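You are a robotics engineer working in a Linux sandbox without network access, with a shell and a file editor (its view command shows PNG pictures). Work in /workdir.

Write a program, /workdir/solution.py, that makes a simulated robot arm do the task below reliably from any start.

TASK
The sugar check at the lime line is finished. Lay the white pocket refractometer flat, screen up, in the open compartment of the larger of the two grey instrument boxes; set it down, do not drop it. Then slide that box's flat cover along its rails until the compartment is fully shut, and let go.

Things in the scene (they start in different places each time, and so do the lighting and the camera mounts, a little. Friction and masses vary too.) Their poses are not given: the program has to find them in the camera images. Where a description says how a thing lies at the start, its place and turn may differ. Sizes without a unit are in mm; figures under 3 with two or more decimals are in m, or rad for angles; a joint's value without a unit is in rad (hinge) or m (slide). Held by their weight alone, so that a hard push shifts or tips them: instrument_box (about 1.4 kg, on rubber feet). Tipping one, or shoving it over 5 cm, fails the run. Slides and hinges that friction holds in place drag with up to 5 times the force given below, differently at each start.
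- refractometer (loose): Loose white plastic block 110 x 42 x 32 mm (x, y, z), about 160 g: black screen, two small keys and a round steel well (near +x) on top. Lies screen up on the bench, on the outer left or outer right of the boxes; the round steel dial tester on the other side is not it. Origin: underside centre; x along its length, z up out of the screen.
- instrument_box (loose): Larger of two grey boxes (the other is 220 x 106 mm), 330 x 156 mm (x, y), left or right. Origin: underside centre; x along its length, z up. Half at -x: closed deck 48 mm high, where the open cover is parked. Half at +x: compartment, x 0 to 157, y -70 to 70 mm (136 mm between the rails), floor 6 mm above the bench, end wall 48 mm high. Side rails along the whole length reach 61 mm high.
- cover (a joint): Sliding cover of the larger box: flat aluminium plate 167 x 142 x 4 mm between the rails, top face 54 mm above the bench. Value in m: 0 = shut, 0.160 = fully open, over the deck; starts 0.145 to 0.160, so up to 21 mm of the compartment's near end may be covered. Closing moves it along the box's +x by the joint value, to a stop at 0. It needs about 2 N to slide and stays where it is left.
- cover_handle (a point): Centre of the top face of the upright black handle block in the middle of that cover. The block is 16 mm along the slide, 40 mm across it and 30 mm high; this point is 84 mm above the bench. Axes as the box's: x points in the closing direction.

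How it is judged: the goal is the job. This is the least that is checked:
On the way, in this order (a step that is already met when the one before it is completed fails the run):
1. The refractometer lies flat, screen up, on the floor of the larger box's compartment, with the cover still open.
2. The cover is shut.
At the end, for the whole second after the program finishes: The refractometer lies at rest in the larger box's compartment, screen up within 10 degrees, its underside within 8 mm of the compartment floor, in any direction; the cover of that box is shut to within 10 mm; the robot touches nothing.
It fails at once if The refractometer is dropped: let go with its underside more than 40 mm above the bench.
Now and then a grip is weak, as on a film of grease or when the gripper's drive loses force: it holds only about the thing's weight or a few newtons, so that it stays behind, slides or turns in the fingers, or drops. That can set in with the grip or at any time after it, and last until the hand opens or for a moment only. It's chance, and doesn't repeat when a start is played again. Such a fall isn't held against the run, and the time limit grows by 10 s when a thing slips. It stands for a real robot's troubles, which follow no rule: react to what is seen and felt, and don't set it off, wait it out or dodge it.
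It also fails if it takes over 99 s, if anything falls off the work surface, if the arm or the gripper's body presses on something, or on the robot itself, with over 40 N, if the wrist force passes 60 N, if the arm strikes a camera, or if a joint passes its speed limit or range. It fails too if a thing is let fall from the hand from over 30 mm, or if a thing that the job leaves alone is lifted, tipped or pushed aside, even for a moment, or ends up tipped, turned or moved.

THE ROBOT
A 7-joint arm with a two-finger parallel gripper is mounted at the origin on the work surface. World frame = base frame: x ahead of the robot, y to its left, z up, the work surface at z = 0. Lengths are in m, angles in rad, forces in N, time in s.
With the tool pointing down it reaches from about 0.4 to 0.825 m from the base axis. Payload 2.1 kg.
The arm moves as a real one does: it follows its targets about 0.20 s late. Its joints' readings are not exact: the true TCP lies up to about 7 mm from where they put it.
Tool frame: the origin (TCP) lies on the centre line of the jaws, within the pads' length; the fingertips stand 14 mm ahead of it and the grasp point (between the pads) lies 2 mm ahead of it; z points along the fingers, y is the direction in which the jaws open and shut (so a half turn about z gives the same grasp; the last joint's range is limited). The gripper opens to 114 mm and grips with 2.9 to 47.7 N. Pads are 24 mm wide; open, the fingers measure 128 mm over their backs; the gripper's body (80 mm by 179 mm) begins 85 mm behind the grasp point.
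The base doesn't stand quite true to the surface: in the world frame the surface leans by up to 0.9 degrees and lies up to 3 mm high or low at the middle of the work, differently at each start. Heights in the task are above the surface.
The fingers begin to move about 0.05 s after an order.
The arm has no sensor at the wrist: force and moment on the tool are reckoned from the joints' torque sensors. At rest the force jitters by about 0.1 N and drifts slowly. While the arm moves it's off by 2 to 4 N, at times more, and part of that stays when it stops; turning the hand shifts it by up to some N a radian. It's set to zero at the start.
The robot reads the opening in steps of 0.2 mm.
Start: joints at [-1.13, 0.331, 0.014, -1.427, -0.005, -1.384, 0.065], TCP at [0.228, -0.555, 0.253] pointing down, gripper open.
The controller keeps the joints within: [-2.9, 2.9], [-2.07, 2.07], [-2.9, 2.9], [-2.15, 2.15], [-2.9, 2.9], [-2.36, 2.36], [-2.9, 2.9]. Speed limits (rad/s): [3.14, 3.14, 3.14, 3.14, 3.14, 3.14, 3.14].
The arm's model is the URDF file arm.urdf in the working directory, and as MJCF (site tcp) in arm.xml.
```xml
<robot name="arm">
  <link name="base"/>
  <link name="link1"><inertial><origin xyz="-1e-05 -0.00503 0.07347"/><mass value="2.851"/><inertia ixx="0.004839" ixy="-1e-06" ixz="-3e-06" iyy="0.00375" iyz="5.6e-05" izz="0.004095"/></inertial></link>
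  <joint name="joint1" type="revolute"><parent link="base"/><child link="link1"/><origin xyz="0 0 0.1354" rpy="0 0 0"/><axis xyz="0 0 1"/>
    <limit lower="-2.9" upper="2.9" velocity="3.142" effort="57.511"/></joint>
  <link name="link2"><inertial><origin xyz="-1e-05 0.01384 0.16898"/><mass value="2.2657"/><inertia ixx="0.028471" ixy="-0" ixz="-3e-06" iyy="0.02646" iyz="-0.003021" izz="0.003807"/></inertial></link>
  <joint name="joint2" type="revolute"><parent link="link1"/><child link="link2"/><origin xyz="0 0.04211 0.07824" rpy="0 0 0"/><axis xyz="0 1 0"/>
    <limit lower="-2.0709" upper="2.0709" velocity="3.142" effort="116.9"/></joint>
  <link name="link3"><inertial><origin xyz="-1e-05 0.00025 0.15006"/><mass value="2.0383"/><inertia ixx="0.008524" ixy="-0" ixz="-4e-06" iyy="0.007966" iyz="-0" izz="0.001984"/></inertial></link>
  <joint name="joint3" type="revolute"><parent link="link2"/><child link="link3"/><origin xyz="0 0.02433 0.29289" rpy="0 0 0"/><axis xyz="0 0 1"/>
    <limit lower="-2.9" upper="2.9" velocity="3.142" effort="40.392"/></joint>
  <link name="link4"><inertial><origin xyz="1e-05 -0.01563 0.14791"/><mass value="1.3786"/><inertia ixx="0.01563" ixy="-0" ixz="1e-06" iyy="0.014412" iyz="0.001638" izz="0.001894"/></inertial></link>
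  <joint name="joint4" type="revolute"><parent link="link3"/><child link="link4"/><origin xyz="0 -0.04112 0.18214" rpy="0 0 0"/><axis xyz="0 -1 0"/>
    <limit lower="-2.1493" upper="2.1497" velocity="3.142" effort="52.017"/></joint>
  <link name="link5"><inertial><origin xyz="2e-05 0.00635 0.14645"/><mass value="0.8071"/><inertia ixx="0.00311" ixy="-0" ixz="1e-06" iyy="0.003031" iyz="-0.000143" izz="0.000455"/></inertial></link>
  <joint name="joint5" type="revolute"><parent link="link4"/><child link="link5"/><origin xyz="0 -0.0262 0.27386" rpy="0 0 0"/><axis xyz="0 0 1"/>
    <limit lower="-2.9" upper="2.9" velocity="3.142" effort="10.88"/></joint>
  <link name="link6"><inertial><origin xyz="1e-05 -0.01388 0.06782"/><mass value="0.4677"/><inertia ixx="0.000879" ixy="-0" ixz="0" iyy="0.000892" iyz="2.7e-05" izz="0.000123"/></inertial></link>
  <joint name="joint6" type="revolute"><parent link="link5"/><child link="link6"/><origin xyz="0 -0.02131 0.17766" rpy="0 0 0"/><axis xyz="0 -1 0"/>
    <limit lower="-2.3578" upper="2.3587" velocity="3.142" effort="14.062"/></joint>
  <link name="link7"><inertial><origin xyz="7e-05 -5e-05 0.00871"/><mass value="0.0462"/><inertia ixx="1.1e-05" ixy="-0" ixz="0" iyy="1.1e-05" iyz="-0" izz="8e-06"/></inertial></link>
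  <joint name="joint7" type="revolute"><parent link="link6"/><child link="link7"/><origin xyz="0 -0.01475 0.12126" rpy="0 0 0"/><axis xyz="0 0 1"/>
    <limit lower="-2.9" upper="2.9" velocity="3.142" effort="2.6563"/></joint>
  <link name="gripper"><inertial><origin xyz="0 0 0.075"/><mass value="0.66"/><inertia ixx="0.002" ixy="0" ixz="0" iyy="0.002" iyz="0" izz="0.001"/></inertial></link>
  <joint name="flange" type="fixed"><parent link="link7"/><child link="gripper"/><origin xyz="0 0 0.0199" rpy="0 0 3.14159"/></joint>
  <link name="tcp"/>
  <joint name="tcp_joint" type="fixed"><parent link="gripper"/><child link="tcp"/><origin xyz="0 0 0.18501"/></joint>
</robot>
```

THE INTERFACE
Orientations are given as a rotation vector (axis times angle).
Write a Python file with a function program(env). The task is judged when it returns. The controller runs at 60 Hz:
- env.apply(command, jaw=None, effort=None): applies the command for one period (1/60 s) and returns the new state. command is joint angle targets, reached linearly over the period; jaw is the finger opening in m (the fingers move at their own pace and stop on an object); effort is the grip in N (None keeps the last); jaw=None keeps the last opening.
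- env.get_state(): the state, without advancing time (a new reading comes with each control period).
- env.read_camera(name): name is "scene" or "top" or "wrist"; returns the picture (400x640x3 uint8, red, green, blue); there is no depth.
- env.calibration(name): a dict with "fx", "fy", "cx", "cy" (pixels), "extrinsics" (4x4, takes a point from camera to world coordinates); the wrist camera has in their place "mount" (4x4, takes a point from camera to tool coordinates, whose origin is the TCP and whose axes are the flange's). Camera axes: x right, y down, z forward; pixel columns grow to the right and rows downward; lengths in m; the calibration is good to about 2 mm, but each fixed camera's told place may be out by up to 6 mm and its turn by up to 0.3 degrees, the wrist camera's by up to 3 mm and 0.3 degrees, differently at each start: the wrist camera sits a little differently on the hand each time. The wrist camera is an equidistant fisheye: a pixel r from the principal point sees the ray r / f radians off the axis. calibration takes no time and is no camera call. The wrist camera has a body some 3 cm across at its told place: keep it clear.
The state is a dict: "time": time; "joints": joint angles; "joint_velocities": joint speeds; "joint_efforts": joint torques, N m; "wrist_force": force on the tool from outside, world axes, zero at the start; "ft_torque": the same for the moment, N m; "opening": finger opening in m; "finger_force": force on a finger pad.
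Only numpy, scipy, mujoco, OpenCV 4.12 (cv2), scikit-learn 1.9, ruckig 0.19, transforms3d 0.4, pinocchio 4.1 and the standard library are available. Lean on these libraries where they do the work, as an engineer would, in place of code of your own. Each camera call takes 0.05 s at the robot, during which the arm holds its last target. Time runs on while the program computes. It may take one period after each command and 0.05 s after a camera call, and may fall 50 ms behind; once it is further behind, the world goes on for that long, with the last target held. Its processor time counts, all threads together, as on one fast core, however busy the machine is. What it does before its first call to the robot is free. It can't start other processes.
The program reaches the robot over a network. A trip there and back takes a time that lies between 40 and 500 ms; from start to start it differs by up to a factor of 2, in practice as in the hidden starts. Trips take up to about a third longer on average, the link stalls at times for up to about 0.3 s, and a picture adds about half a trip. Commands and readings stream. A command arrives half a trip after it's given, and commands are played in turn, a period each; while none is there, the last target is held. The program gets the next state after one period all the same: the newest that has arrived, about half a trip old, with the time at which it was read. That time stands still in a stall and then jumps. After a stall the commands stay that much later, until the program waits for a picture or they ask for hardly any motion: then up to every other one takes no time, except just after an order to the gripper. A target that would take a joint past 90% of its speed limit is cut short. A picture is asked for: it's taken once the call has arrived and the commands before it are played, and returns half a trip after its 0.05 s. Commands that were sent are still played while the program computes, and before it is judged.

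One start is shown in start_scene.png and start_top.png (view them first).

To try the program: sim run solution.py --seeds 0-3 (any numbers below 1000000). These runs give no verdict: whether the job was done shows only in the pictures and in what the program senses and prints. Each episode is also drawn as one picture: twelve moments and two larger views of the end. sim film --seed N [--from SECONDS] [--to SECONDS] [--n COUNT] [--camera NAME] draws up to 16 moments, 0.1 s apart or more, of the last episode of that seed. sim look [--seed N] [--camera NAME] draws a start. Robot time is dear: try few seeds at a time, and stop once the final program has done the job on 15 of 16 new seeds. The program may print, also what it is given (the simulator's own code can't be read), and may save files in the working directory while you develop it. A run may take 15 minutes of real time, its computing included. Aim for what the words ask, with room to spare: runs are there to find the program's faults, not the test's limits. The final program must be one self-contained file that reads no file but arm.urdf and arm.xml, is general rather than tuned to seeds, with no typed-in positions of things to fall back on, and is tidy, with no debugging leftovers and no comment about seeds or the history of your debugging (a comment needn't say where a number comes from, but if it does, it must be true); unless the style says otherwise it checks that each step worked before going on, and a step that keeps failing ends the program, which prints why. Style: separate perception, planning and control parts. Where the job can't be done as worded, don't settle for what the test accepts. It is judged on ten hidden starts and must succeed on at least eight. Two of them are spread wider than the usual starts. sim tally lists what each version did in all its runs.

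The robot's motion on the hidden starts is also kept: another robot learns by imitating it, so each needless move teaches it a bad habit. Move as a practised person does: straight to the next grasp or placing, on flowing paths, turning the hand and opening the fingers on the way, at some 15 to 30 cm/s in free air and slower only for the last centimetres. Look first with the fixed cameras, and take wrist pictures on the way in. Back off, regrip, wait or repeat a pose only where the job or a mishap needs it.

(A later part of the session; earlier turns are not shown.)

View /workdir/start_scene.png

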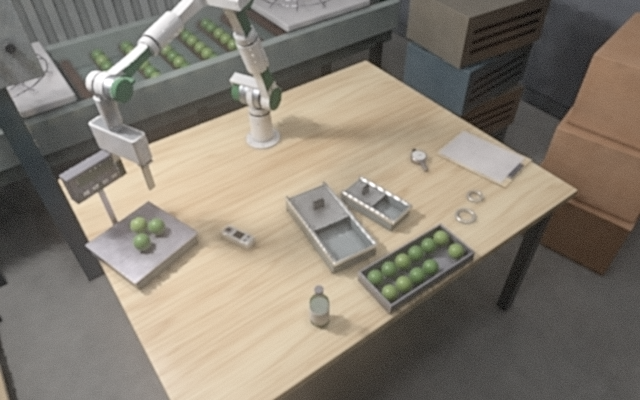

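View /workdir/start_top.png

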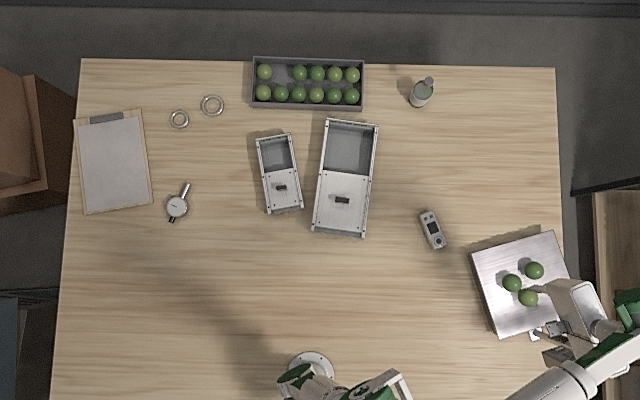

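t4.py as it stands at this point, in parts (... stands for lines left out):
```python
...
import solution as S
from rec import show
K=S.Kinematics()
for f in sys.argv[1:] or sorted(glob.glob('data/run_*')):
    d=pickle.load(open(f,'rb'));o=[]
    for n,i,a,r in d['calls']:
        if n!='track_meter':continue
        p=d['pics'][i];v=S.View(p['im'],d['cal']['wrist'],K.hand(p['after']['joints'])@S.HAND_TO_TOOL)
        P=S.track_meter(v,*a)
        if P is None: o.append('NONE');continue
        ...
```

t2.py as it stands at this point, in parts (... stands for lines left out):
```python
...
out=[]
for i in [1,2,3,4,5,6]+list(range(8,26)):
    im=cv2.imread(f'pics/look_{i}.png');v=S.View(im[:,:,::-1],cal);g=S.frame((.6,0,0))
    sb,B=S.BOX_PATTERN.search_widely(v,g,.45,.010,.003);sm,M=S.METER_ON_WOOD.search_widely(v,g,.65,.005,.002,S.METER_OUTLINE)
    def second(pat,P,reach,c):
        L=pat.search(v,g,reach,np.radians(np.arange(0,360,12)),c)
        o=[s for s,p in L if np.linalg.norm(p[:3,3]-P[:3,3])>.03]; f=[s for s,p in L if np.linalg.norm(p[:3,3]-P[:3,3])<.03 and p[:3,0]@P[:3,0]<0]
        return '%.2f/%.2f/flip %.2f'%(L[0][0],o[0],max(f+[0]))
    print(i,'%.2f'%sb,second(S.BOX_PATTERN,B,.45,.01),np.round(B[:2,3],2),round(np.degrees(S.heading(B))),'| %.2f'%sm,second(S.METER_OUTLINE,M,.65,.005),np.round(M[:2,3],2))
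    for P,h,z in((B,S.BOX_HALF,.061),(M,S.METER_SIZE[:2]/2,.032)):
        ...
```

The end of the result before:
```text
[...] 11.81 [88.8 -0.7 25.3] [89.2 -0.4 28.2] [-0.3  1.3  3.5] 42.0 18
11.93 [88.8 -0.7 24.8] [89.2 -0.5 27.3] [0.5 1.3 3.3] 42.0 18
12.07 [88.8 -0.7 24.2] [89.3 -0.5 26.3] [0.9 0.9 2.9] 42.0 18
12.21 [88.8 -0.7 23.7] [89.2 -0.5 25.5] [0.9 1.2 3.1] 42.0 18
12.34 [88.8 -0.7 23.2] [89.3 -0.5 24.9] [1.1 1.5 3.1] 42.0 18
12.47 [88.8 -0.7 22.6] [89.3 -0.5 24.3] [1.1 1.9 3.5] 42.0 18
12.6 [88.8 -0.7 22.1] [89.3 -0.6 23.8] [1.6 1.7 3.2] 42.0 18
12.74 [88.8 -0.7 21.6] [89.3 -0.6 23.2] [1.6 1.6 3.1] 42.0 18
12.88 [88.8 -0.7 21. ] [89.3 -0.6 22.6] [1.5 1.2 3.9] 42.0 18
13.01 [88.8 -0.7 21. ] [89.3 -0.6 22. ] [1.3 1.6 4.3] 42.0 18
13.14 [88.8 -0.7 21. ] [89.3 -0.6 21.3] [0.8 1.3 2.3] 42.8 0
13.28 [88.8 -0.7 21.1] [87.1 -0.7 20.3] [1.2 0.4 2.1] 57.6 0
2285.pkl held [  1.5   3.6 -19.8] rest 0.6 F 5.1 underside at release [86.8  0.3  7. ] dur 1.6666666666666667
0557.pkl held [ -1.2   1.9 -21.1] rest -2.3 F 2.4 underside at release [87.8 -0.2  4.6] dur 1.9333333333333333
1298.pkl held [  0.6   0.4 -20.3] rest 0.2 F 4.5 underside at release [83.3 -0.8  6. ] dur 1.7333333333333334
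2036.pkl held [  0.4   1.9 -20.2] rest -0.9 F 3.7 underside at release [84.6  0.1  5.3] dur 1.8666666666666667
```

```bash
cd /workdir; cat > solution.py <<'E'
"""Stow the refractometer in the larger instrument box and slide the cover shut.

Perception  finds the refractometer and the box in the top and wrist pictures.
Planning    turns their poses into hand poses and smooth paths.
Control     plays the paths and works the gripper and the cameras.
Task        runs the steps, checks each one and recovers from slips.

Units are m, rad, N and s. Poses are 4x4 matrices, in the world frame unless said otherwise.
"""
from dataclasses import dataclass
from itertools import combinations, product

import cv2
import mujoco
import numpy as np
from scipy.ndimage import convolve1d, gaussian_filter1d
from scipy.optimize import least_squares
from scipy.spatial.transform import Rotation

# The refractometer ("meter") and the marks on its top face, in its own frame.
METER_SIZE = np.array([0.110, 0.042, 0.032])
METER_HALF = METER_SIZE[:2] / 2
METER_SCREEN = (-0.0078, 0.0, 0.017, 0.014)                     # x, y, half sizes
METER_KEYS = [(-0.040, y, 0.005, 0.005) for y in (-0.009, 0.009)]
WELL_X, WELL_RADIUS, PRISM_RADIUS = 0.035, 0.0147, 0.008

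# The larger box in its own frame; the cover's screws from the middle of the cover.
BOX_HALF = np.array([0.165, 0.078])
RAIL_INNER_Y, RAIL_TOP = 0.068, 0.061
FLOOR_TOP, COMPARTMENT_END = 0.006, 0.157
COVER_TOP, COVER_HALF_LENGTH, COVER_SHUT_X, COVER_TRAVEL = 0.054, 0.0835, 0.0825, 0.160
HANDLE_HALF, HANDLE_TOP = np.array([0.008, 0.020]), 0.084
RAIL_SCREWS = np.array(list(product((-0.145, 0.0, 0.145), (-0.073, 0.073), [RAIL_TOP])))
COVER_SCREWS = np.array(list(product((-0.0715, 0.0715), (-0.056, 0.056), [COVER_TOP])))

# The robot. The "hand" frame is the tool frame turned over: z up when the fingers point down.
PERIOD, ARM_LAG = 1 / 60, 0.2
HAND_TO_TOOL = np.diag([1.0, -1.0, -1.0, 1.0])
FINGERTIP = 0.014                       # ahead of the TCP
FINGER_BACK = 0.007                     # from the TCP, with the jaws shut
NEAR_REACH, FAR_REACH = 0.42, 0.825
SHOULDER_HEIGHT, WRIST_TO_TCP = 0.2136, 0.326
LEAST_SPAN = 0.46                       # shoulder to wrist, with the elbow short of its limit


def frame(position=(0.0, 0.0, 0.0), yaw=0.0, pitch=0.0, roll=0.0):
    pose = np.eye(4)
    pose[:3, :3] = Rotation.from_euler("ZYX", [yaw, pitch, roll]).as_matrix()
    pose[:3, 3] = position
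    return pose


def transform(pose, points):
    return np.asarray(points) @ pose[:3, :3].T + pose[:3, 3]


def nudged(pose, step):
    """The pose moved by a shift and a rotation vector, both along its own axes."""
    change = np.eye(4)
    change[:3, :3] = Rotation.from_rotvec(step[3:6]).as_matrix()
    change[:3, 3] = step[:3]
    return pose @ change


def distance(pose, other):
    """How far apart two poses are, seen from above."""
    return np.linalg.norm(pose[:2, 3] - other[:2, 3])


def heading(pose):
    return np.arctan2(pose[1, 0], pose[0, 0])


def tilt(pose):
    return np.arccos(np.clip(pose[2, 2], -1.0, 1.0))


# ========================================= Perception =========================================

@dataclass
class Box:
    pose: np.ndarray
    cover: float                        # how far the cover stands open


class View:
    """A picture and the camera that took it; a wrist picture comes with the hand's pose."""

    def __init__(self, image, calibration, hand=None):
        self.hand = hand
        self.camera = (calibration["extrinsics"] if hand is None
                       else hand @ HAND_TO_TOOL @ calibration["mount"])
        self.from_world = np.linalg.inv(self.camera)
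        self.focal = np.array([calibration["fx"], calibration["fy"]])
        self.centre = np.array([calibration["cx"], calibration["cy"]])
        rgb = image.astype(np.float32)
        self.grey = rgb.mean(axis=2)
        self.warmth = (rgb[..., 0] - rgb[..., 2]) / (self.grey + 10.0)      # high on wood

    def project(self, points):
        local = transform(self.from_world, points)
        if self.hand is None:
            scale = 1.0 / local[..., 2]
        else:                           # equidistant fisheye
            off_axis = np.hypot(local[..., 0], local[..., 1]) + 1e-12
            scale = np.arctan2(off_axis, local[..., 2]) / off_axis
        return self.centre + self.focal * local[..., :2] * scale[..., None]

    def sample(self, channel, points):
        pixels = self.project(points).astype(np.float32)
        return cv2.remap(channel, pixels, None, cv2.INTER_LINEAR, borderMode=cv2.BORDER_REPLICATE)

    def rectify(self, channel, plane, half, cell):
        """The picture laid on the xy plane of a frame: columns along x, rows along y."""
        pixel = np.linalg.norm(plane[:3, 3] - self.camera[:3, 3]) / self.focal[0]
        if cell > 1.3 * pixel:
            channel = cv2.GaussianBlur(channel, (0, 0), 0.4 * cell / pixel)
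        x, y = grid(half, cell)
        return self.sample(channel, transform(plane, np.dstack([x, y, np.zeros_like(x)])))


def grid(half, cell):
    nx, ny = np.round(np.broadcast_to(half, 2) / cell).astype(int)
    return np.meshgrid(np.arange(-nx, nx + 1) * cell, np.arange(-ny, ny + 1) * cell)


def ranked(scored):
    return sorted(scored, key=lambda item: -item[0])


def edge_strength(image):
    """Relative contrast along x and y, of either sign: glare can turn dark marks bright."""
    shade = cv2.GaussianBlur(np.log(image + 20.0), (0, 0), 0.6)
    slopes = abs(np.dstack([cv2.Sobel(shade, -1, dx, 1 - dx, scale=0.125) for dx in (1, 0)]))
    return slopes / (slopes.sum(axis=2, keepdims=True) + 0.05)


class Cue:
    """One aspect of a thing's look from above: a drawing to hold against a picture's channel."""
    DRAW_CELL = 0.0005

    def __init__(self, channel, draw, half, feature=np.asarray):
        self.channel, self.half, self.feature = channel, half, feature
        self.drawing = draw(*grid(half, self.DRAW_CELL)).astype(np.float32)
        self.templates = {}

    def template(self, cell):
        if cell not in self.templates:
            x, y = (np.float32(axis / self.DRAW_CELL + (size - 1) / 2)
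                    for axis, size in zip(grid(self.half, cell), self.drawing.shape[::-1]))
            blurred = cv2.GaussianBlur(self.drawing, (0, 0), 0.6 * cell / self.DRAW_CELL)
            self.templates[cell] = self.feature(
                cv2.remap(blurred, x, y, cv2.INTER_LINEAR, borderMode=cv2.BORDER_REPLICATE))
        return self.templates[cell]

    def correlate(self, image, turn, steps, cell):
        """Scores over the shifts about the middle of a rectified picture, at one turn."""
        template = self.template(cell)
        size = np.array(template.shape[1::-1]) + 2 * steps
        warp = np.column_stack([turn, (len(image) - 1) / 2 - turn @ ((size - 1) / 2)])
        window = cv2.warpAffine(image, warp, size, flags=cv2.INTER_LINEAR | cv2.WARP_INVERSE_MAP,
                                borderMode=cv2.BORDER_REPLICATE)
        return cv2.matchTemplate(self.feature(window), template, cv2.TM_CCOEFF_NORMED)


class Pattern:
    """Finds a thing by the mean correlation of its cues, which lie at a height on it."""

    def __init__(self, height, *cues):
        self.height, self.cues = height, cues

    def search(self, view, guess, reach, yaws, cell):
        """(score, pose) at each turn from the guess, shifted by up to reach; best first."""
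        plane = guess @ frame((0.0, 0.0, self.height))
        images = [view.rectify(getattr(view, cue.channel), plane,
                               np.hypot(*cue.half) + 1.2 * reach, cell) for cue in self.cues]
        steps, found = round(reach / cell), []
        for yaw in yaws:
            turn = np.array([[np.cos(yaw), -np.sin(yaw)], [np.sin(yaw), np.cos(yaw)]])
            scores = sum(cue.correlate(image, turn, steps, cell)
                         for cue, image in zip(self.cues, images))
            _, best, _, peak = cv2.minMaxLoc(scores)
            shift = turn @ (np.array(peak) - steps) * cell
            found.append((best / len(self.cues), guess @ frame((*shift, 0.0), yaw)))
        return ranked(found)

    def search_widely(self, view, guess, reach, coarse, fine, rough=None):
        """The best (score, pose) at any turn: a coarse sweep, then a close look at its best."""
        sweep = (rough or self).search(view, guess, reach, np.radians(range(0, 360, 10)), coarse)
        turns = np.radians(np.linspace(-6, 6, 9))
        return ranked(self.search(view, pose, 2 * coarse, turns, fine)[0]
                      for _, pose in sweep[:8])[0]


def within(x, y, centre_x, centre_y, half_x, half_y):
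    return (abs(x - centre_x) <= half_x) & (abs(y - centre_y) <= half_y)


def draw_meter(x, y):
    from_well = np.hypot(x - WELL_X, y)
    keys = within(x, y, *METER_KEYS[0]) | within(x, y, *METER_KEYS[1])
    parts = [within(x, y, *METER_SCREEN), from_well < PRISM_RADIUS, from_well < WELL_RADIUS,
             keys, within(x, y, 0.0, 0.0, *METER_HALF)]
    return np.select(parts, [60, 65, 125, 95, 165], 125)


def draw_open_box(x, y):
    handle_x = COVER_SHUT_X - 0.95 * COVER_TRAVEL
    compartment = ((x > handle_x + COVER_HALF_LENGTH) & (x < COMPARTMENT_END)
                   & (abs(y) < RAIL_INNER_Y))
    return np.select([within(x, y, handle_x, 0.0, *HANDLE_HALF), compartment], [60, 85], 190)


def wood_around(half, margin):
    return Cue("warmth", lambda x, y: ~within(x, y, 0.0, 0.0, *half), half + margin)


def meter_edges():
    """Points on the outlines of the refractometer's marks, and the outlines' normals there."""
    edges = []
    for x, y, *half in [METER_SCREEN, *METER_KEYS]:
        for axis, sign in product((0, 1), (-1, 1)):
            normal, along = sign * np.eye(2)[axis], np.eye(2)[1 - axis]
            span = half[1 - axis] - 0.002
            edges += [((x, y) + normal * half[axis] + along * offset, normal)
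                      for offset in np.linspace(-span, span, round(span / 0.001) + 1)]
    for radius, angle in product((PRISM_RADIUS, WELL_RADIUS), np.radians(range(0, 360, 15))):
        normal = np.array([np.cos(angle), np.sin(angle)])
        edges.append(((WELL_X, 0.0) + radius * normal, normal))
    points, normals = np.transpose(edges, (1, 0, 2))
    return np.insert(points, 2, METER_SIZE[2], axis=1), np.insert(normals, 2, 0.0, axis=1)


METER_MARKS = Pattern(METER_SIZE[2], Cue("grey", draw_meter, METER_HALF + 0.003, edge_strength))
METER_SHADING = Pattern(METER_SIZE[2], Cue("grey", draw_meter, METER_HALF - 0.002))
METER_OUTLINE = Pattern(METER_SIZE[2], wood_around(METER_HALF, 0.015))
METER_ON_WOOD = Pattern(METER_SIZE[2], *METER_MARKS.cues, *METER_OUTLINE.cues)
OPEN_BOX = Pattern(COVER_TOP, Cue("grey", draw_open_box, BOX_HALF - 0.004),
                   wood_around(BOX_HALF, 0.025))
EDGE_POINTS, EDGE_NORMALS = meter_edges()
MIN_QUALITY = 0.64
WORK_CENTRE = frame(((NEAR_REACH + FAR_REACH) / 2, 0.0, 0.0))


def find_box(view):
    """The larger box anywhere in reach in a top picture, or None."""
    score, pose = OPEN_BOX.search_widely(view, WORK_CENTRE, 0.5, 0.010, 0.003)
    return Box(pose, COVER_TRAVEL) if score > 0.68 else None


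def find_meter(view):
    """The refractometer anywhere on the bench in a top picture, or None."""
    score, pose = METER_ON_WOOD.search_widely(view, WORK_CENTRE, 0.65, 0.005, 0.002, METER_OUTLINE)
    return pose if score > 0.55 else None


def fit_meter(view, guess, tilt_spread):
    """Refine a refractometer pose on the edges of its marks: (quality up to 1, pose).

    Tilting away from the guess by tilt_spread costs as much as missing one edge by a pixel.
    """
    pose, step = guess, 0.00025
    for reach in (0.003, 0.003, 0.002, 0.0015):
        offsets = np.arange(-reach, reach + step / 2, step)
        probes = EDGE_POINTS[:, None] + offsets[:, None] * EDGE_NORMALS[:, None]
        profiles = view.sample(view.grey, transform(pose, probes))
        slopes = abs(gaussian_filter1d(profiles, 2.0, axis=1, order=1, mode="nearest"))
        weights = np.maximum(slopes - 0.6 * slopes.max(axis=1, keepdims=True), 0.0) + 1e-9
        clear = slopes.max(axis=1) > 0.008 * profiles.mean(axis=1)
        edges = EDGE_POINTS + (weights @ offsets / weights.sum(axis=1))[:, None] * EDGE_NORMALS
        seen = view.project(transform(pose, edges))
        along = view.project(transform(pose, edges + step * np.cross(EDGE_NORMALS, (0, 0, 1))))
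        across = (along - seen)[:, ::-1] * (1, -1) / np.linalg.norm(along - seen, axis=1)[:, None]

        def errors(change):
            moved = nudged(pose, change)
            miss = ((view.project(transform(moved, EDGE_POINTS)) - seen) * across).sum(axis=1)
            return np.r_[miss * clear, guess[:3, :2].T @ moved[:3, 2] / tilt_spread]

        fit = least_squares(errors, np.zeros(6), loss="soft_l1", f_scale=0.5, x_scale="jac",
                            max_nfev=8)
        pose = nudged(pose, fit.x)
    agreeing = np.mean(clear & (abs(fit.fun[:-2]) < 0.9))
    likeness, _ = METER_MARKS.search(view, pose, 0.0, [0.0], 0.001)[0]
    return (agreeing + likeness) / 2, pose


def track_meter(view, guess, tilt_spread):
    """The refractometer in a wrist picture, close to where it is expected, or None."""
    turns = np.radians(np.add.outer((0, 180), (-8, -4, 0, 4, 8))).ravel()
    _, pose = METER_MARKS.search(view, guess, 0.03, turns, 0.0015)[0]
    quality, pose = fit_meter(view, pose, tilt_spread)
    return pose if quality > MIN_QUALITY else None


def track_tilted_meter(view, guess, rolls=(0,)):
    """As track_meter, for one that may also be steeply tilted, and nearer or further away."""
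    top = frame((0.0, 0.0, METER_SIZE[2]))
    ray = (guess @ top)[:3, 3] - view.camera[:3, 3]
    trials = []
    for pitch, roll, depth in product(range(-60, 61, 10), rolls, (-0.08, 0.0, 0.08)):
        tilted = top @ frame(pitch=np.radians(pitch), roll=np.radians(roll)) @ np.linalg.inv(top)
        trials += METER_MARKS.search(view, frame(depth * ray) @ guess @ tilted, 0.024,
                                     np.radians([-6, 0, 6]), 0.002)[:1]
    quality, pose = ranked(fit_meter(view, pose, 1.0) for _, pose in ranked(trials)[:3])[0]
    return pose if quality > MIN_QUALITY else None


def seek_meter(view, place):
    """The refractometer at any turn around a place, on the bench or on a box, or None."""
    guesses = []
    for pattern, level in product((METER_MARKS, METER_SHADING), (0.0, COVER_TOP / 2, COVER_TOP)):
        _, guess = pattern.search_widely(view, frame((*place[:2], level)), 0.15, 0.003, 0.0015)
        quality, pose = fit_meter(view, guess, 0.1)
        if quality > MIN_QUALITY:
            return pose
        guesses.append((quality, guess))
    for _, guess in ranked(guesses)[:3]:
        pose = track_tilted_meter(view, guess, rolls=(-30, 0, 30))
        if pose is not None:
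            return pose
    return None


def dark_spots(view, plane):
    """Pixels of screw-sized dark spots near a plane, and their places on it as x + iy."""
    half, cell = BOX_HALF + 0.05, 0.001
    shade = cv2.GaussianBlur(np.log(view.rectify(view.grey, plane, half, cell) + 30.0), (0, 0), 1.6)
    xx, xy, yy = (cv2.Sobel(shade, -1, dx, 2 - dx, scale=0.25) for dx in (2, 1, 0))
    strength = (xx + yy) / 2 - np.hypot((xx - yy) / 2, xy)      # the lesser curvature
    peaks = (strength == cv2.dilate(strength, np.ones((7, 7)))) & (strength > 0.008)
    x, y = grid(half, cell)
    weight = np.maximum(strength, 0.0).astype(float) ** 2
    total, sum_x, sum_y = (cv2.blur(weight * term, (5, 5))[peaks] for term in (1.0, x, y))
    places = np.column_stack([sum_x / total, sum_y / total, np.zeros_like(total)])
    return view.project(transform(plane, places)), places[:, 0] + 1j * places[:, 1]


def match_rail_screws(spots):
    """The spot at each rail screw (-1: none), by the similarity that explains most of them."""
    screws = RAIL_SCREWS[:, 0] + 1j * RAIL_SCREWS[:, 1]
    near = [spots[abs(spots - screw) < 0.04] for screw in screws]
    best_cost, best = np.inf, np.full(len(screws), -1)
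    for i, j in combinations(range(len(screws)), 2):
        for first, second in product(near[i], near[j]):
            gain = (second - first) / (screws[j] - screws[i])
            if abs(abs(gain) - 1.0) < 0.07 and abs(np.angle(gain)) < 0.15:
                misses = abs((first + gain * (screws - screws[i]))[:, None] - spots)
                cost = np.minimum(misses.min(axis=1), 0.005).sum()
                if cost < best_cost:
                    best_cost = cost
                    best = np.where(misses.min(axis=1) < 0.005, misses.argmin(axis=1), -1)
    return best


def cover_screws(cover):
    return COVER_SCREWS + (COVER_SHUT_X - cover, 0.0, 0.0)


def fit_box(view, guess):
    """The box and its cover from the screws in a wrist picture, or None."""
    pixels, spots = dark_spots(view, guess @ frame((0.0, 0.0, RAIL_TOP)))

    def solve(matches, start):
        """The change of pose and the cover's opening, and each screw's miss in pixels."""
        used = np.flatnonzero(matches >= 0)

        def errors(values):
            pose = nudged(guess, values)
            screws = np.vstack([RAIL_SCREWS, cover_screws(values[6])])[used]
            miss = view.project(transform(pose, screws)) - pixels[matches[used]]
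            return np.r_[miss.ravel(), pose[:2, 2] / 0.04]

        fit = least_squares(errors, start, loss="soft_l1", f_scale=0.7, x_scale=0.01)
        return fit.x, np.linalg.norm(fit.fun[:-2].reshape(-1, 2), axis=1)

    on_rails = match_rail_screws(spots)
    if np.sum(on_rails >= 0) < 4:
        return None
    values, _ = solve(on_rails, np.zeros(7))
    covers = np.arange(-0.005, COVER_TRAVEL + 0.005, 0.001)
    expected = view.project(transform(nudged(guess, values), [cover_screws(c) for c in covers]))
    misses = np.linalg.norm(expected[:, :, None] - pixels, axis=3)
    best = np.minimum(misses.min(axis=2), 3.0).sum(axis=1).argmin()
    on_cover = np.where(misses[best].min(axis=1) < 3.0, misses[best].argmin(axis=1), -1)
    if np.sum(on_cover >= 0) < 3:       # two alone could be either the front or the rear pair
        return None
    values, left = solve(np.r_[on_rails, on_cover], np.r_[values[:6], covers[best]])
    return Box(nudged(guess, values), values[6]) if np.sum(left < 1.5) >= 6 else None


def is_stowed(meter, box):
    """Whether the refractometer lies flat and screen up on the compartment's floor."""
    local = np.linalg.inv(box.pose) @ meter
    x, y, z = local[:3, 3]
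    return (0.0 < x < COMPARTMENT_END and abs(y) < RAIL_INNER_Y
            and abs(z - FLOOR_TOP) < 0.008 and tilt(local) < np.radians(8))


# ========================================== Planning ==========================================

FREE_SPEED, NEAR_SPEED, SLIDE_SPEED, CAREFUL_SPEED = 0.28, 0.16, 0.14, 0.02
TURN_RATE = 1.4
BLEND_TIME = 0.6
GRASP_HEIGHT = 0.022                    # TCP above the refractometer's underside
HOVER = 0.085                           # above the grasp or the placing, for a wrist picture
CARRY_HEIGHT = HANDLE_TOP + 0.026 + GRASP_HEIGHT
PUSH_HEIGHT = COVER_TOP + 0.011 + FINGERTIP
OVER_HANDLE = HANDLE_TOP + 0.018 + FINGERTIP
HANDLE_GAP = 0.012                      # kept while the fingers go down or up behind the handle
MAX_LEAN = np.radians(30)
GRASP_OPENING, NARROW_OPENING = 0.068, 0.056


@dataclass
class Leg:
    """A straight stretch of a path; the jaws are sent to an opening as it begins."""
    goal: np.ndarray
    speed: float = FREE_SPEED
    jaw: float | None = None


def wrist_turn(hand):
    """The hand's heading from the direction base to hand, which the last joint has to give."""
    return (heading(hand) - np.arctan2(hand[1, 3], hand[0, 3]) + np.pi) % (2 * np.pi) - np.pi


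def coordinates(hand):
    """Position, yaw, pitch and roll, with the yaw on the branch that the last joint can follow."""
    _, pitch, roll = Rotation.from_matrix(hand[:3, :3]).as_euler("ZYX")
    return np.r_[hand[:3, 3], np.arctan2(hand[1, 3], hand[0, 3]) + wrist_turn(hand), pitch, roll]


def smooth_path(start, legs):
    """Hand coordinates for each period along blended legs, and jaw orders by period."""
    window = np.hanning(round(BLEND_TIME / PERIOD) + 1)
    pad = len(window) // 2
    rows, orders = [coordinates(start)] * pad, {}
    for leg in legs:
        if leg.jaw is not None:
            orders[len(rows)] = leg.jaw
        begin, end = rows[-1], coordinates(leg.goal)
        duration = max(np.linalg.norm(end[:3] - begin[:3]) / leg.speed,
                       np.linalg.norm(end[3:] - begin[3:]) / TURN_RATE)
        line = np.linspace(begin, end, int(duration / PERIOD) + 2)[1:]
        nearest = min(NEAR_REACH, np.hypot(*begin[:2]), np.hypot(*end[:2]))
        line[:, :2] *= np.maximum(nearest / np.hypot(*line[:, :2].T), 1.0)[:, None]
        rows += list(line)
    rows += [rows[-1]] * pad
    return convolve1d(np.array(rows), window / window.sum(), axis=0, mode="nearest"), orders


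def spare_elbow(hand):
    """The hand pose, leaned outward about the TCP where the elbow could not fold far enough."""
    axis = np.array([-hand[1, 3], hand[0, 3], 0.0]) / np.hypot(*hand[:2, 3])
    for _ in range(2):
        wrist = hand[:3, 3] + WRIST_TO_TCP * hand[:3, 2]
        least = np.sqrt(max(LEAST_SPAN ** 2 - (wrist[2] - SHOULDER_HEIGHT) ** 2, 0.0))
        short = 0.008 * np.logaddexp(0.0, (least - np.hypot(*wrist[:2])) / 0.008)  # a soft ramp
        hand = nudged(hand, np.r_[0.0, 0.0, 0.0, axis @ hand[:3, :3] * short / WRIST_TO_TCP])
    return hand


def raised(pose, rise):
    return frame((0.0, 0.0, rise)) @ pose


def at_height(pose, height):
    return raised(pose, height - pose[2, 3])


def turn_between(*hands):
    """How far the hand turns through the poses; infinite near the last joint's limit."""
    if any(abs(wrist_turn(hand)) > 2.6 for hand in hands[1:]):
        return np.inf
    return abs(np.diff([coordinates(hand)[3] for hand in hands])).sum()


def nearest_turn(options, hand):
    return min(options, key=lambda option: turn_between(hand, option))


def limit_lean(hand):
    """The hand pose, leaning no further from upright than MAX_LEAN."""
    angles = coordinates(hand)[3:]
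    angles[1:] *= MAX_LEAN / max(np.hypot(*angles[1:]), MAX_LEAN)
    return frame(hand[:3, 3], *angles)


def grasps(meter):
    """Both hand poses that take the refractometer across its width at its middle."""
    return [limit_lean(meter @ frame((0.0, 0.0, GRASP_HEIGHT), yaw)) for yaw in (0.0, np.pi)]


def across_box(box, x, z):
    """Both poses over the box's centre line whose x runs across the box."""
    return [box.pose @ frame((x, 0.0, z), yaw) for yaw in (np.pi / 2, -np.pi / 2)]


def compartment_middle(box):
    return (COVER_SHUT_X - box.cover + COVER_HALF_LENGTH + COMPARTMENT_END) / 2


def over_compartment(box):
    return across_box(box, compartment_middle(box), FLOOR_TOP + GRASP_HEIGHT + HOVER)


def choose_grasp(meter, box, hand):
    """The grasp that needs the least turning, there and on to the box."""
    return min(product(grasps(meter), over_compartment(box)),
               key=lambda pair: turn_between(hand, *pair))[0]


def placing(box, held, hand):
    """The hand pose at which the held refractometer just touches the compartment's floor."""
    spots = across_box(box, compartment_middle(box), FLOOR_TOP)
    spot = max(spots, key=lambda option: option[:3, 0] @ (hand @ held)[:3, 0])
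    goal = limit_lean(spot @ np.linalg.inv(held))
    corners = np.array(list(product((-0.5, 0.5), (-0.5, 0.5), (0.0, 1.0)))) * METER_SIZE
    corners = transform(np.linalg.inv(spot) @ goal @ held, corners)
    low, high = corners.min(axis=0), corners.max(axis=0)
    return frame(-spot[:3, :3] @ np.r_[(low + high)[:2] / 2, low[2]]) @ goal


def behind_handle(box, cover, height, hand):
    """The hand pose with the shut fingers against the handle of a cover open that far."""
    x = COVER_SHUT_X - cover - HANDLE_HALF[0] - FINGER_BACK
    return nearest_turn(across_box(box, x, height), hand)


def travel(hand, goal, jaw=None):
    """Legs to a goal that pass over the boxes and their handles."""
    way = distance(hand, goal)
    if way < 0.03:
        return [Leg(goal, NEAR_SPEED, jaw)]
    legs = [Leg(at_height(hand, CARRY_HEIGHT))] if hand[2, 3] < CARRY_HEIGHT - 0.005 else []
    if goal[2, 3] >= CARRY_HEIGHT:
        return legs + [Leg(goal, jaw=jaw)]
    back = min(0.035 / way, 0.5) * (hand[:2, 3] - goal[:2, 3])
    return legs + [Leg(at_height(frame((*back, 0.0)) @ goal, CARRY_HEIGHT), jaw=jaw),
                   Leg(goal, NEAR_SPEED)]


def landing(goal, speed):
    """Legs down into the compartment that slow to a creep at the floor and go on beyond it."""
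    stages = [(0.065, NEAR_SPEED), (0.015, speed), (0.001, min(speed, 0.06)),
              (-0.002, 0.006), (-0.014, 0.004)]
    return [Leg(raised(goal, rise), pace) for rise, pace in stages]


def way_to_handle(box, hand):
    """Legs out of the compartment and over the handle, shutting the fingers on the way."""
    clear = at_height(hand, max(hand[2, 3], OVER_HANDLE - 0.02))
    return [Leg(clear), Leg(behind_handle(box, box.cover - 0.09, OVER_HANDLE, hand), jaw=0.0),
            Leg(behind_handle(box, box.cover + HANDLE_GAP, OVER_HANDLE, hand))]


def sliding(box, hand):
    """Legs down behind the handle and along the rails, creeping on beyond the cover's stop."""
    stages = [(box.cover + HANDLE_GAP, OVER_HANDLE, NEAR_SPEED),
              (box.cover + HANDLE_GAP, PUSH_HEIGHT, NEAR_SPEED), (box.cover, PUSH_HEIGHT, 0.05),
              (min(box.cover, 0.01), PUSH_HEIGHT, SLIDE_SPEED), (0.0, PUSH_HEIGHT, 0.05),
              (-0.01, PUSH_HEIGHT, 0.006)]
    return [Leg(behind_handle(box, cover, height, hand), pace) for cover, height, pace in stages]


def letting_go(hand, box):
    """Legs back from the handle and up."""
    back = frame(-(HANDLE_GAP + 0.004) * box.pose[:3, 0]) @ hand
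    return [Leg(back, 0.1), Leg(raised(back, OVER_HANDLE - PUSH_HEIGHT), NEAR_SPEED)]


# =========================================== Control ===========================================

class Failure(Exception):
    """The job cannot go on."""


class Kinematics:
    def __init__(self):
        self.model = mujoco.MjModel.from_xml_path("arm.xml")
        self.data = mujoco.MjData(self.model)

    def hand(self, joints):
        self.data.qpos[:] = joints
        mujoco.mj_kinematics(self.model, self.data)
        tool = np.eye(4)
        tool[:3, :3] = self.data.site("tcp").xmat.reshape(3, 3)
        tool[:3, 3] = self.data.site("tcp").xpos
        return tool @ HAND_TO_TOOL

    def solve(self, goal, joints):
        """Joints for a hand pose near the given ones; joint 3 rests, so the elbow stays up."""
        jacobian = np.zeros((6, 7))
        for _ in range(2):
            hand = self.hand(joints)
            mujoco.mj_comPos(self.model, self.data)
            mujoco.mj_jacSite(self.model, self.data, jacobian[:3], jacobian[3:],
                              self.model.site("tcp").id)
            jacobian[:, 2] = 0.0
            error = np.r_[goal[:3, 3] - hand[:3, 3],
                          Rotation.from_matrix(goal[:3, :3] @ hand[:3, :3].T).as_rotvec()]
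            step = jacobian.T @ np.linalg.solve(jacobian @ jacobian.T + 1e-5 * np.eye(6), error)
            joints = joints + step
        lower, upper = self.model.jnt_range.T
        if np.any((joints < lower + 0.02) | (joints > upper - 0.02) | (abs(step) > 0.01)):
            raise Failure(f"the hand cannot reach {goal[:3, 3].round(3)}")
        return joints


class Robot:
    """The arm, its gripper and its cameras."""
    GRIP_FORCE = 18.0
    BRAKING = 0.9                       # m/s^2

    def __init__(self, env):
        self.kinematics = Kinematics()
        self.env = env
        self.calibration = {name: dict(env.calibration(name)) for name in ("top", "wrist")}
        self.state = env.get_state()
        self.joints = np.array(self.state["joints"])
        self.target = self.kinematics.hand(self.joints)
        self.last_hold = self.target    # where the hand was when it last held something

    @property
    def hand(self):
        return self.kinematics.hand(self.state["joints"])

    @property
    def force(self):
        return np.array(self.state["wrist_force"])

    def holding(self):
        return abs(self.state["opening"] - METER_SIZE[1]) < 0.006

    def follow(self, legs, until=lambda: False):
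        """Move along the legs. True if the condition cut the move short."""
        rows, orders = smooth_path(self.target, legs)
        for index, row in enumerate(rows):
            self._command(row, orders.get(index))
            if until():
                self._brake(rows[index:])
                return True
        return False

    def hold(self, seconds, until=lambda: False, jaw=None):
        """Stay put, after a jaw order if one is given. True if the condition was met in time."""
        row = coordinates(self.target)
        for index in range(round(seconds / PERIOD)):
            self._command(row, None if index else jaw)
            if until():
                return True
        return False

    def grip(self):
        """Close the fingers. True if they press with about the force that was ordered."""
        self.hold(2.0, lambda: self.state["finger_force"] > 0.5 or self.state["opening"] < 0.01,
                  jaw=0.0)
        return self.hold(0.3, lambda: self.state["finger_force"] > self.GRIP_FORCE / 2)

    def release(self, opening):
        if not self.hold(2.0, lambda: self.state["opening"] > METER_SIZE[1] + 0.006, jaw=opening):
            raise Failure("the fingers do not open")

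    def top_view(self):
        image = self.env.read_camera("top")
        self.state = self.env.get_state()
        return View(image, self.calibration["top"])

    def wrist_view(self):
        """A wrist picture, taken as soon as the arm has caught up with its target."""
        self.hold(ARM_LAG)
        image = self.env.read_camera("wrist")
        self.state = self.env.get_state()
        return View(image, self.calibration["wrist"], self.hand)

    def centre_wrist_camera(self, held):
        """Correct the camera's place across the jaws: a held thing is midway between them."""
        wrist = self.calibration["wrist"]
        wrist["mount"] = frame((0.0, held[1, 3], 0.0)) @ wrist["mount"]

    def _command(self, row, jaw=None):
        self.target = frame(row[:3], *row[3:])
        self.joints = self.kinematics.solve(spare_elbow(self.target), self.joints)
        self.state = self.env.apply(self.joints, jaw, None if jaw is None else self.GRIP_FORCE)
        if self.holding():
            self.last_hold = self.hand

    def _brake(self, rows):
        """Come to rest along the rest of a path."""
        speed = np.linalg.norm(rows[min(1, len(rows) - 1), :3] - rows[0, :3]) / PERIOD
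        periods = int(speed / self.BRAKING / PERIOD)
        for index in np.cumsum(np.linspace(1.0, 0.0, periods, endpoint=False)):
            self._command(np.array([np.interp(index, range(len(rows)), axis) for axis in rows.T]))


# ============================================ Task ============================================

class Mishap(Exception):
    """A step went wrong, and the refractometer has to be looked for around a place."""

    def __init__(self, message, near):
        super().__init__(message)
        self.place = near[:3, 3]


class Job:
    TRIES = 4
    TOUCH_FORCE, BUMP_FORCE, JAM_FORCE = 2.5, 8.0, 18.0
    SHUT_GAP = 0.0025

    def __init__(self, env):
        self.robot = Robot(env)
        self.home = self.robot.target
        self.box = None

    def run(self):
        self.stow(self.survey())
        self.shut_cover()

    def survey(self):
        """Find the box and the refractometer with the top camera; returns the refractometer."""
        for _ in range(self.TRIES):
            view = self.robot.top_view()
            self.box, meter = find_box(view), find_meter(view)
            if self.box is not None and meter is not None:
                return meter
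        raise Failure("the top camera does not show the "
                      + ("larger box" if self.box is None else "refractometer"))

    def stow(self, meter):
        """Get the refractometer into the compartment; ends with the hand over the handle."""
        start = meter
        for _ in range(self.TRIES):
            try:
                placed = self.deliver(self.pick(meter, fallen=distance(meter, start) > 0.03))
                seen = track_meter(self.go_to_handle(), placed, 0.05)
                if seen is not None and is_stowed(seen, self.box):
                    return
                raise Mishap("the refractometer is not seen lying flat in the box", placed)
            except Mishap as mishap:
                print(f"At {self.robot.state['time']:.1f} s {mishap}.")
                meter = self.find_again(mishap.place)
            if is_stowed(meter, self.box):
                self.go_to_handle()
                return
        raise Failure(f"the refractometer is not in the box after {self.TRIES} tries")

    def pick(self, meter, fallen):
        """Grasp the refractometer and return its pose in the hand.

        One that has fallen may lie close to other things, so the fingers feel their way to it.
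        """
        robot = self.robot
        opening = NARROW_OPENING if fallen else GRASP_OPENING
        grasp = choose_grasp(meter, self.box, robot.target)
        if distance(robot.target, grasp) > 0.04:
            robot.follow(travel(robot.target, grasp @ frame((0.0, 0.0, HOVER)), opening))
            seen = track_meter(robot.wrist_view(), meter, 0.1 if fallen else 0.01)
            if seen is None:
                raise Mishap("the refractometer is not seen where it was expected", meter)
            meter, grasp = seen, nearest_turn(grasps(seen), robot.target)
        rest = robot.force[2]
        if robot.follow([Leg(grasp @ frame((0.0, 0.0, 0.06)), NEAR_SPEED, opening),
                         Leg(grasp, CAREFUL_SPEED if fallen else NEAR_SPEED)],
                        until=lambda: robot.force[2] - rest > self.BUMP_FORCE):
            raise Mishap("the fingers met something on the way to the refractometer", meter)
        for _ in range(self.TRIES):
            firm = robot.grip()
            if not robot.holding():
                raise Mishap("the fingers did not close on the refractometer", meter)
            if firm:
                return np.linalg.inv(grasp) @ meter
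            print(f"At {robot.state['time']:.1f} s the grip is weak.")
            robot.release(opening)
        raise Failure("the grip stays weak")

    def deliver(self, held):
        """Put the held refractometer into the compartment; returns where it should now lie.

        If it cannot be seen how it lies in the hand, it is lowered slowly, by feel.
        """
        robot = self.robot
        for _ in range(self.TRIES):
            seen = self.carry(held)
            held = held if seen is None else seen
            goal = placing(self.box, held, robot.target)
            if self.lower(goal, CAREFUL_SPEED if seen is None else NEAR_SPEED):
                robot.centre_wrist_camera(held)
                robot.release(GRASP_OPENING)
                return frame((goal @ held)[:3, 3], heading(goal @ held))
            print(f"At {robot.state['time']:.1f} s the compartment's floor was not felt.")
        raise Failure("the refractometer does not reach the compartment's floor")

    def carry(self, held):
        """Bring the refractometer over the compartment; returns its pose in the hand, if seen."""
        robot = self.robot
        goal = nearest_turn(over_compartment(self.box), robot.target)
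        robot.follow(travel(robot.target, goal), until=lambda: not robot.holding())
        self.check_holding()
        view = self.view_box()
        self.check_holding()
        meter = track_meter(view, view.hand @ held, 0.1)
        if meter is None:
            meter = track_tilted_meter(view, view.hand @ held)
        return None if meter is None else np.linalg.inv(view.hand) @ meter

    def lower(self, goal, speed):
        """Go down until something bears the refractometer. True if that is the floor."""
        robot = self.robot
        rest = robot.force[2]

        def above():
            return robot.hand[2, 3] - goal[2, 3]

        def stop():
            limit = self.TOUCH_FORCE if above() < 0.0015 else self.BUMP_FORCE
            return robot.force[2] - rest > limit or not robot.holding()

        touched = robot.follow(landing(goal, speed), until=stop)
        self.check_holding()
        return touched and above() < 0.025

    def check_holding(self):
        if not self.robot.holding():
            raise Mishap("the refractometer slipped out of the fingers", self.robot.last_hold)

    def go_to_handle(self):
        """Move above and behind the cover's handle; returns the wrist picture from there."""
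        self.robot.follow(way_to_handle(self.box, self.robot.target))
        return self.view_box()

    def shut_cover(self):
        for _ in range(self.TRIES):
            self.push_cover()
            self.view_box()
            if self.box.cover < self.SHUT_GAP:
                return
        raise Failure(f"the cover stays {self.box.cover * 1000:.0f} mm open")

    def push_cover(self):
        """Push the handle with the shut fingers up to the cover's stop, and let go."""
        robot, box = self.robot, self.box
        rest, forward = robot.force, box.pose[:3, 0]
        shut = behind_handle(box, 0.0, PUSH_HEIGHT, robot.target)[:3, 3]

        def stop():
            """The arm yields to the drag, so go by where it is; its lag covers the last bit."""
            return ((robot.hand[:3, 3] - shut) @ forward > -0.0015
                    or (rest - robot.force) @ forward > self.JAM_FORCE)

        robot.follow(sliding(box, robot.target), until=stop)
        robot.follow(letting_go(robot.target, box))

    def view_box(self):
        """Measure the box and its cover in a wrist picture, which is returned."""
        robot = self.robot
        for attempt in range(self.TRIES):
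            if attempt:
                robot.follow([Leg(raised(robot.target, 0.025), NEAR_SPEED)])
            view = robot.wrist_view()
            box = fit_box(view, self.box.pose)
            if box is not None:
                self.box = box
                return view
        raise Failure("the wrist camera does not show the box's screws")

    def find_again(self, place):
        """Look for the refractometer around a place, then wherever the top camera sees it."""
        robot = self.robot
        robot.hold(PERIOD, jaw=NARROW_OPENING)
        meter = self.look_over(place)
        if meter is None:
            robot.follow([Leg(self.home)])
            rough = find_meter(robot.top_view())
            meter = None if rough is None else self.look_over(rough[:3, 3])
        if meter is None:
            raise Failure("the refractometer is nowhere to be seen lying screen up")
        return meter

    def look_over(self, place):
        """The refractometer as the wrist camera sees it from over a place or higher, or None."""
        robot = self.robot
        options = [frame((*place[:2], CARRY_HEIGHT + 0.02), heading(robot.target) + turn)
                   for turn in (0.0, np.pi)]
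        look = nearest_turn(options, robot.target)
        for pose in (look, raised(look, 0.08)):
            robot.follow(travel(robot.target, pose))
            view = robot.wrist_view()
            meter = seek_meter(view, place)
            if meter is not None:
                self.box = fit_box(view, self.box.pose) or self.box
                return meter
        return None


def program(env):
    try:
        Job(env).run()
    except Failure as failure:
        print(f"Stopped: {failure}.")
    else:
        print("Done: the refractometer lies in the box and the cover is shut.")
E
awk 'length>100' solution.py
sed -i 's/@S.HAND_TO_TOOL//' t4.py; sed -i 's/S.BOX_PATTERN/S.OPEN_BOX/g' t2.py
python3 t4.py | cut -c1-150; python3 t5.py | head -8
cat > t6.py <<'E'
import pickle,glob,numpy as np,solution as S,sys
K=S.Kinematics()
import re
src=open('solution.py').read().replace("    return Box(nudged(guess, values), values[6]) if","    global DBG;DBG=(int(np.sum(on_rails>=0)),int(np.sum(on_cover>=0)),int(np.sum(left<1.5)))\n    return Box(nudged(guess, values), values[6]) if")
import types;T=types.ModuleType('T');sys.modules['T']=T;exec(src,T.__dict__)
for f in sorted(glob.glob('data/run_*')):
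    d=pickle.load(open(f,'rb'));o=[]
    for n,i,a,r in d['calls']:
        if n!='fit_box':continue
        p=d['pics'][i];v=T.View(p['im'],d['cal']['wrist'],K.hand(p['after']['joints']));b=T.fit_box(v,*a);o.append(b and T.DBG)
    print(f[-8:],o)
E
python3 t6.py
```

```text
5527.pkl q 0.87 flip 0.54 seek 1.6mm 0.2s | q 0.84 flip 0.49 | q 0.82 flip 0.52 seek 0.2mm 0.2s
1833.pkl q 0.85 flip 0.55 seek 2.1mm 0.2s | q 0.78 flip 0.47 | q 0.82 flip 0.52 seek 0.2mm 0.2s
8097.pkl q 0.86 flip 0.55 seek 0.8mm 0.2s | q 0.81 flip 0.50 | q 0.82 flip 0.51 seek 0.1mm 0.2s
5957.pkl q 0.82 flip 0.53 seek 1.6mm 0.2s | q 0.82 flip 0.47 | q 0.84 flip 0.51 seek 0.1mm 0.2s
2887.pkl q 0.88 flip 0.58 seek 0.5mm 0.2s | q 0.80 flip 0.51 | q 0.83 flip 0.52 seek 0.2mm 0.2s
2353.pkl q 0.89 flip 0.56 seek 1.6mm 0.2s | q 0.82 flip 0.46 | q 0.74 flip 0.51 seek 0.1mm 0.2s
3198.pkl q 0.87 flip 0.56 seek 0.4mm 0.2s | q 0.78 flip 0.45 | q 0.83 flip 0.53 seek 0.2mm 0.2s
9122.pkl q 0.90 flip 0.53 seek 0.5mm 0.2s | q 0.78 flip 0.47 | q 0.84 flip 0.53 seek 0.1mm 0.2s
6454.pkl q 0.87 flip 0.57 seek 1.0mm 0.2s | q 0.79 flip 0.46 | q 0.82 flip 0.54 seek 0.2mm 0.2s
0893.pkl q 0.89 flip 0.52 seek 0.6mm 0.2s
7437.pkl q 0.86 flip 0.55 seek 0.3mm 0.2s | NONE | NONE | NONE
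4785.pkl q 0.86 flip 0.57 seek 0.6mm 0.2s | q 0.86 flip 0.55 seek 1.8mm 0.3s | q 0.82 flip 0.50 | q 0.83 flip 0.53 seek 0.1mm 0.2s
9772.pkl q 0.86 flip 0.52 seek 0.8mm 0.2s | q 0.82 flip 0.50 | q 0.82 flip 0.49 seek 0.3mm 0.2s
4812.pkl q 0.91 flip 0.56 seek 0.9mm 0.2s | q 0.80 flip 0.48 | q 0.85 flip 0.54 seek 0.1mm 0.2s
8573.pkl q 0.88 flip 0.55 seek 0.5mm 0.2s | q 0.81 flip 0.52 | q 0.83 flip 0.54 seek 0.1mm 0.2s
3564.pkl q 0.84 flip 0.54 seek 1.2mm 0.2s | q 0.77 flip 0.44 | q 0.83 flip 0.52 seek 0.2mm 0.2s
2285.pkl q 0.90 flip 0.53 seek 0.6mm 0.2s | q 0.79 flip 0.49 | q 0.85 flip 0.51 seek 0.2mm 0.2s
0557.pkl q 0.90 flip 0.54 seek 1.7mm 0.2s | q 0.69 flip 0.41 | q 0.84 flip 0.55 seek 0.1mm 0.2s
1298.pkl q 0.88 flip 0.46 seek 1.1mm 0.2s | q 0.77 flip 0.46 | q 0.81 flip 0.53 seek 0.1mm 0.2s
2036.pkl q 0.89 flip 0.52 seek 0.2mm 0.2s | q 0.76 flip 0.46 | q 0.85 flip 0.52 seek 0.1mm 0.2s
0.45 ['q4 -2.08 lean 0.6', 'q4 -2.04 lean 0.1', 'q4 -2.00 lean 0.0', 'q4 -1.98 lean 0.0']
0.42 ['q4 -2.10 lean 4.6', 'q4 -2.09 lean 1.4', 'q4 -2.06 lean 0.2', 'q4 -2.04 lean 0.1']
0.39 ['q4 -2.10 lean 9.9', 'q4 -2.10 lean 6.0', 'q4 -2.09 lean 2.8', 'q4 -2.09 lean 1.5']
0.36 ['q4 -2.10 lean 15.4', 'q4 -2.10 lean 11.5', 'q4 -2.10 lean 8.0', 'q4 -2.10 lean 6.3']
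0.33 ['q4 -2.10 lean 21.1', 'q4 -2.10 lean 17.2', 'q4 -2.10 lean 13.6', 'q4 -2.10 lean 11.8']
0.3 ['q4 -2.11 lean 27.0', 'q4 -2.11 lean 23.1', 'q4 -2.11 lean 19.5', 'q4 -2.11 lean 17.7']
0.8 ['q4 -1.02 lean 0.0', 'q4 -0.96 lean 0.0', 'q4 -0.92 lean 0.0', 'q4 -0.90 lean 0.0']
0.85 ['q4 -0.77 lean 0.0', 'q4 -0.70 lean 0.0', 'q4 -0.64 lean 0.0', 'q4 -0.61 lean 0.0']
5527.pkl [(6, 4, 9), (6, 4, 10), (6, 4, 10)]
1833.pkl [(5, 4, 9), (6, 4, 10), (6, 4, 10)]
8097.pkl [(5, 4, 9), (6, 4, 10), (6, 4, 10)]
5957.pkl [(5, 4, 9), (6, 4, 10), (6, 4, 10)]
2887.pkl [(5, 4, 9), (6, 4, 10), (6, 4, 10)]
2353.pkl [(5, 4, 9), (6, 4, 10)]
3198.pkl [(5, 4, 9), (6, 4, 10), (6, 4, 10)]
9122.pkl [(5, 4, 9), (6, 4, 10), (6, 4, 10)]
6454.pkl [(5, 4, 9), (6, 4, 10), (6, 4, 10)]
0893.pkl []
7437.pkl []
4785.pkl [(5, 4, 9), (6, 4, 10), (6, 4, 10)]
9772.pkl [(5, 4, 9), (6, 4, 10), (6, 4, 10)]
4812.pkl [(5, 4, 9), (6, 4, 10), (6, 4, 10)]
8573.pkl [(5, 4, 9), (6, 4, 10), (6, 4, 10)]
3564.pkl [(5, 4, 9), (6, 4, 10), (6, 4, 10)]
2285.pkl [(5, 4, 9), (6, 4, 10), (6, 4, 10)]
0557.pkl [(6, 4, 10), (6, 4, 10), (6, 4, 10)]
1298.pkl [(5, 4, 9), (6, 4, 10)]
2036.pkl [(5, 3, 8), (6, 4, 10), (6, 4, 10)]
```

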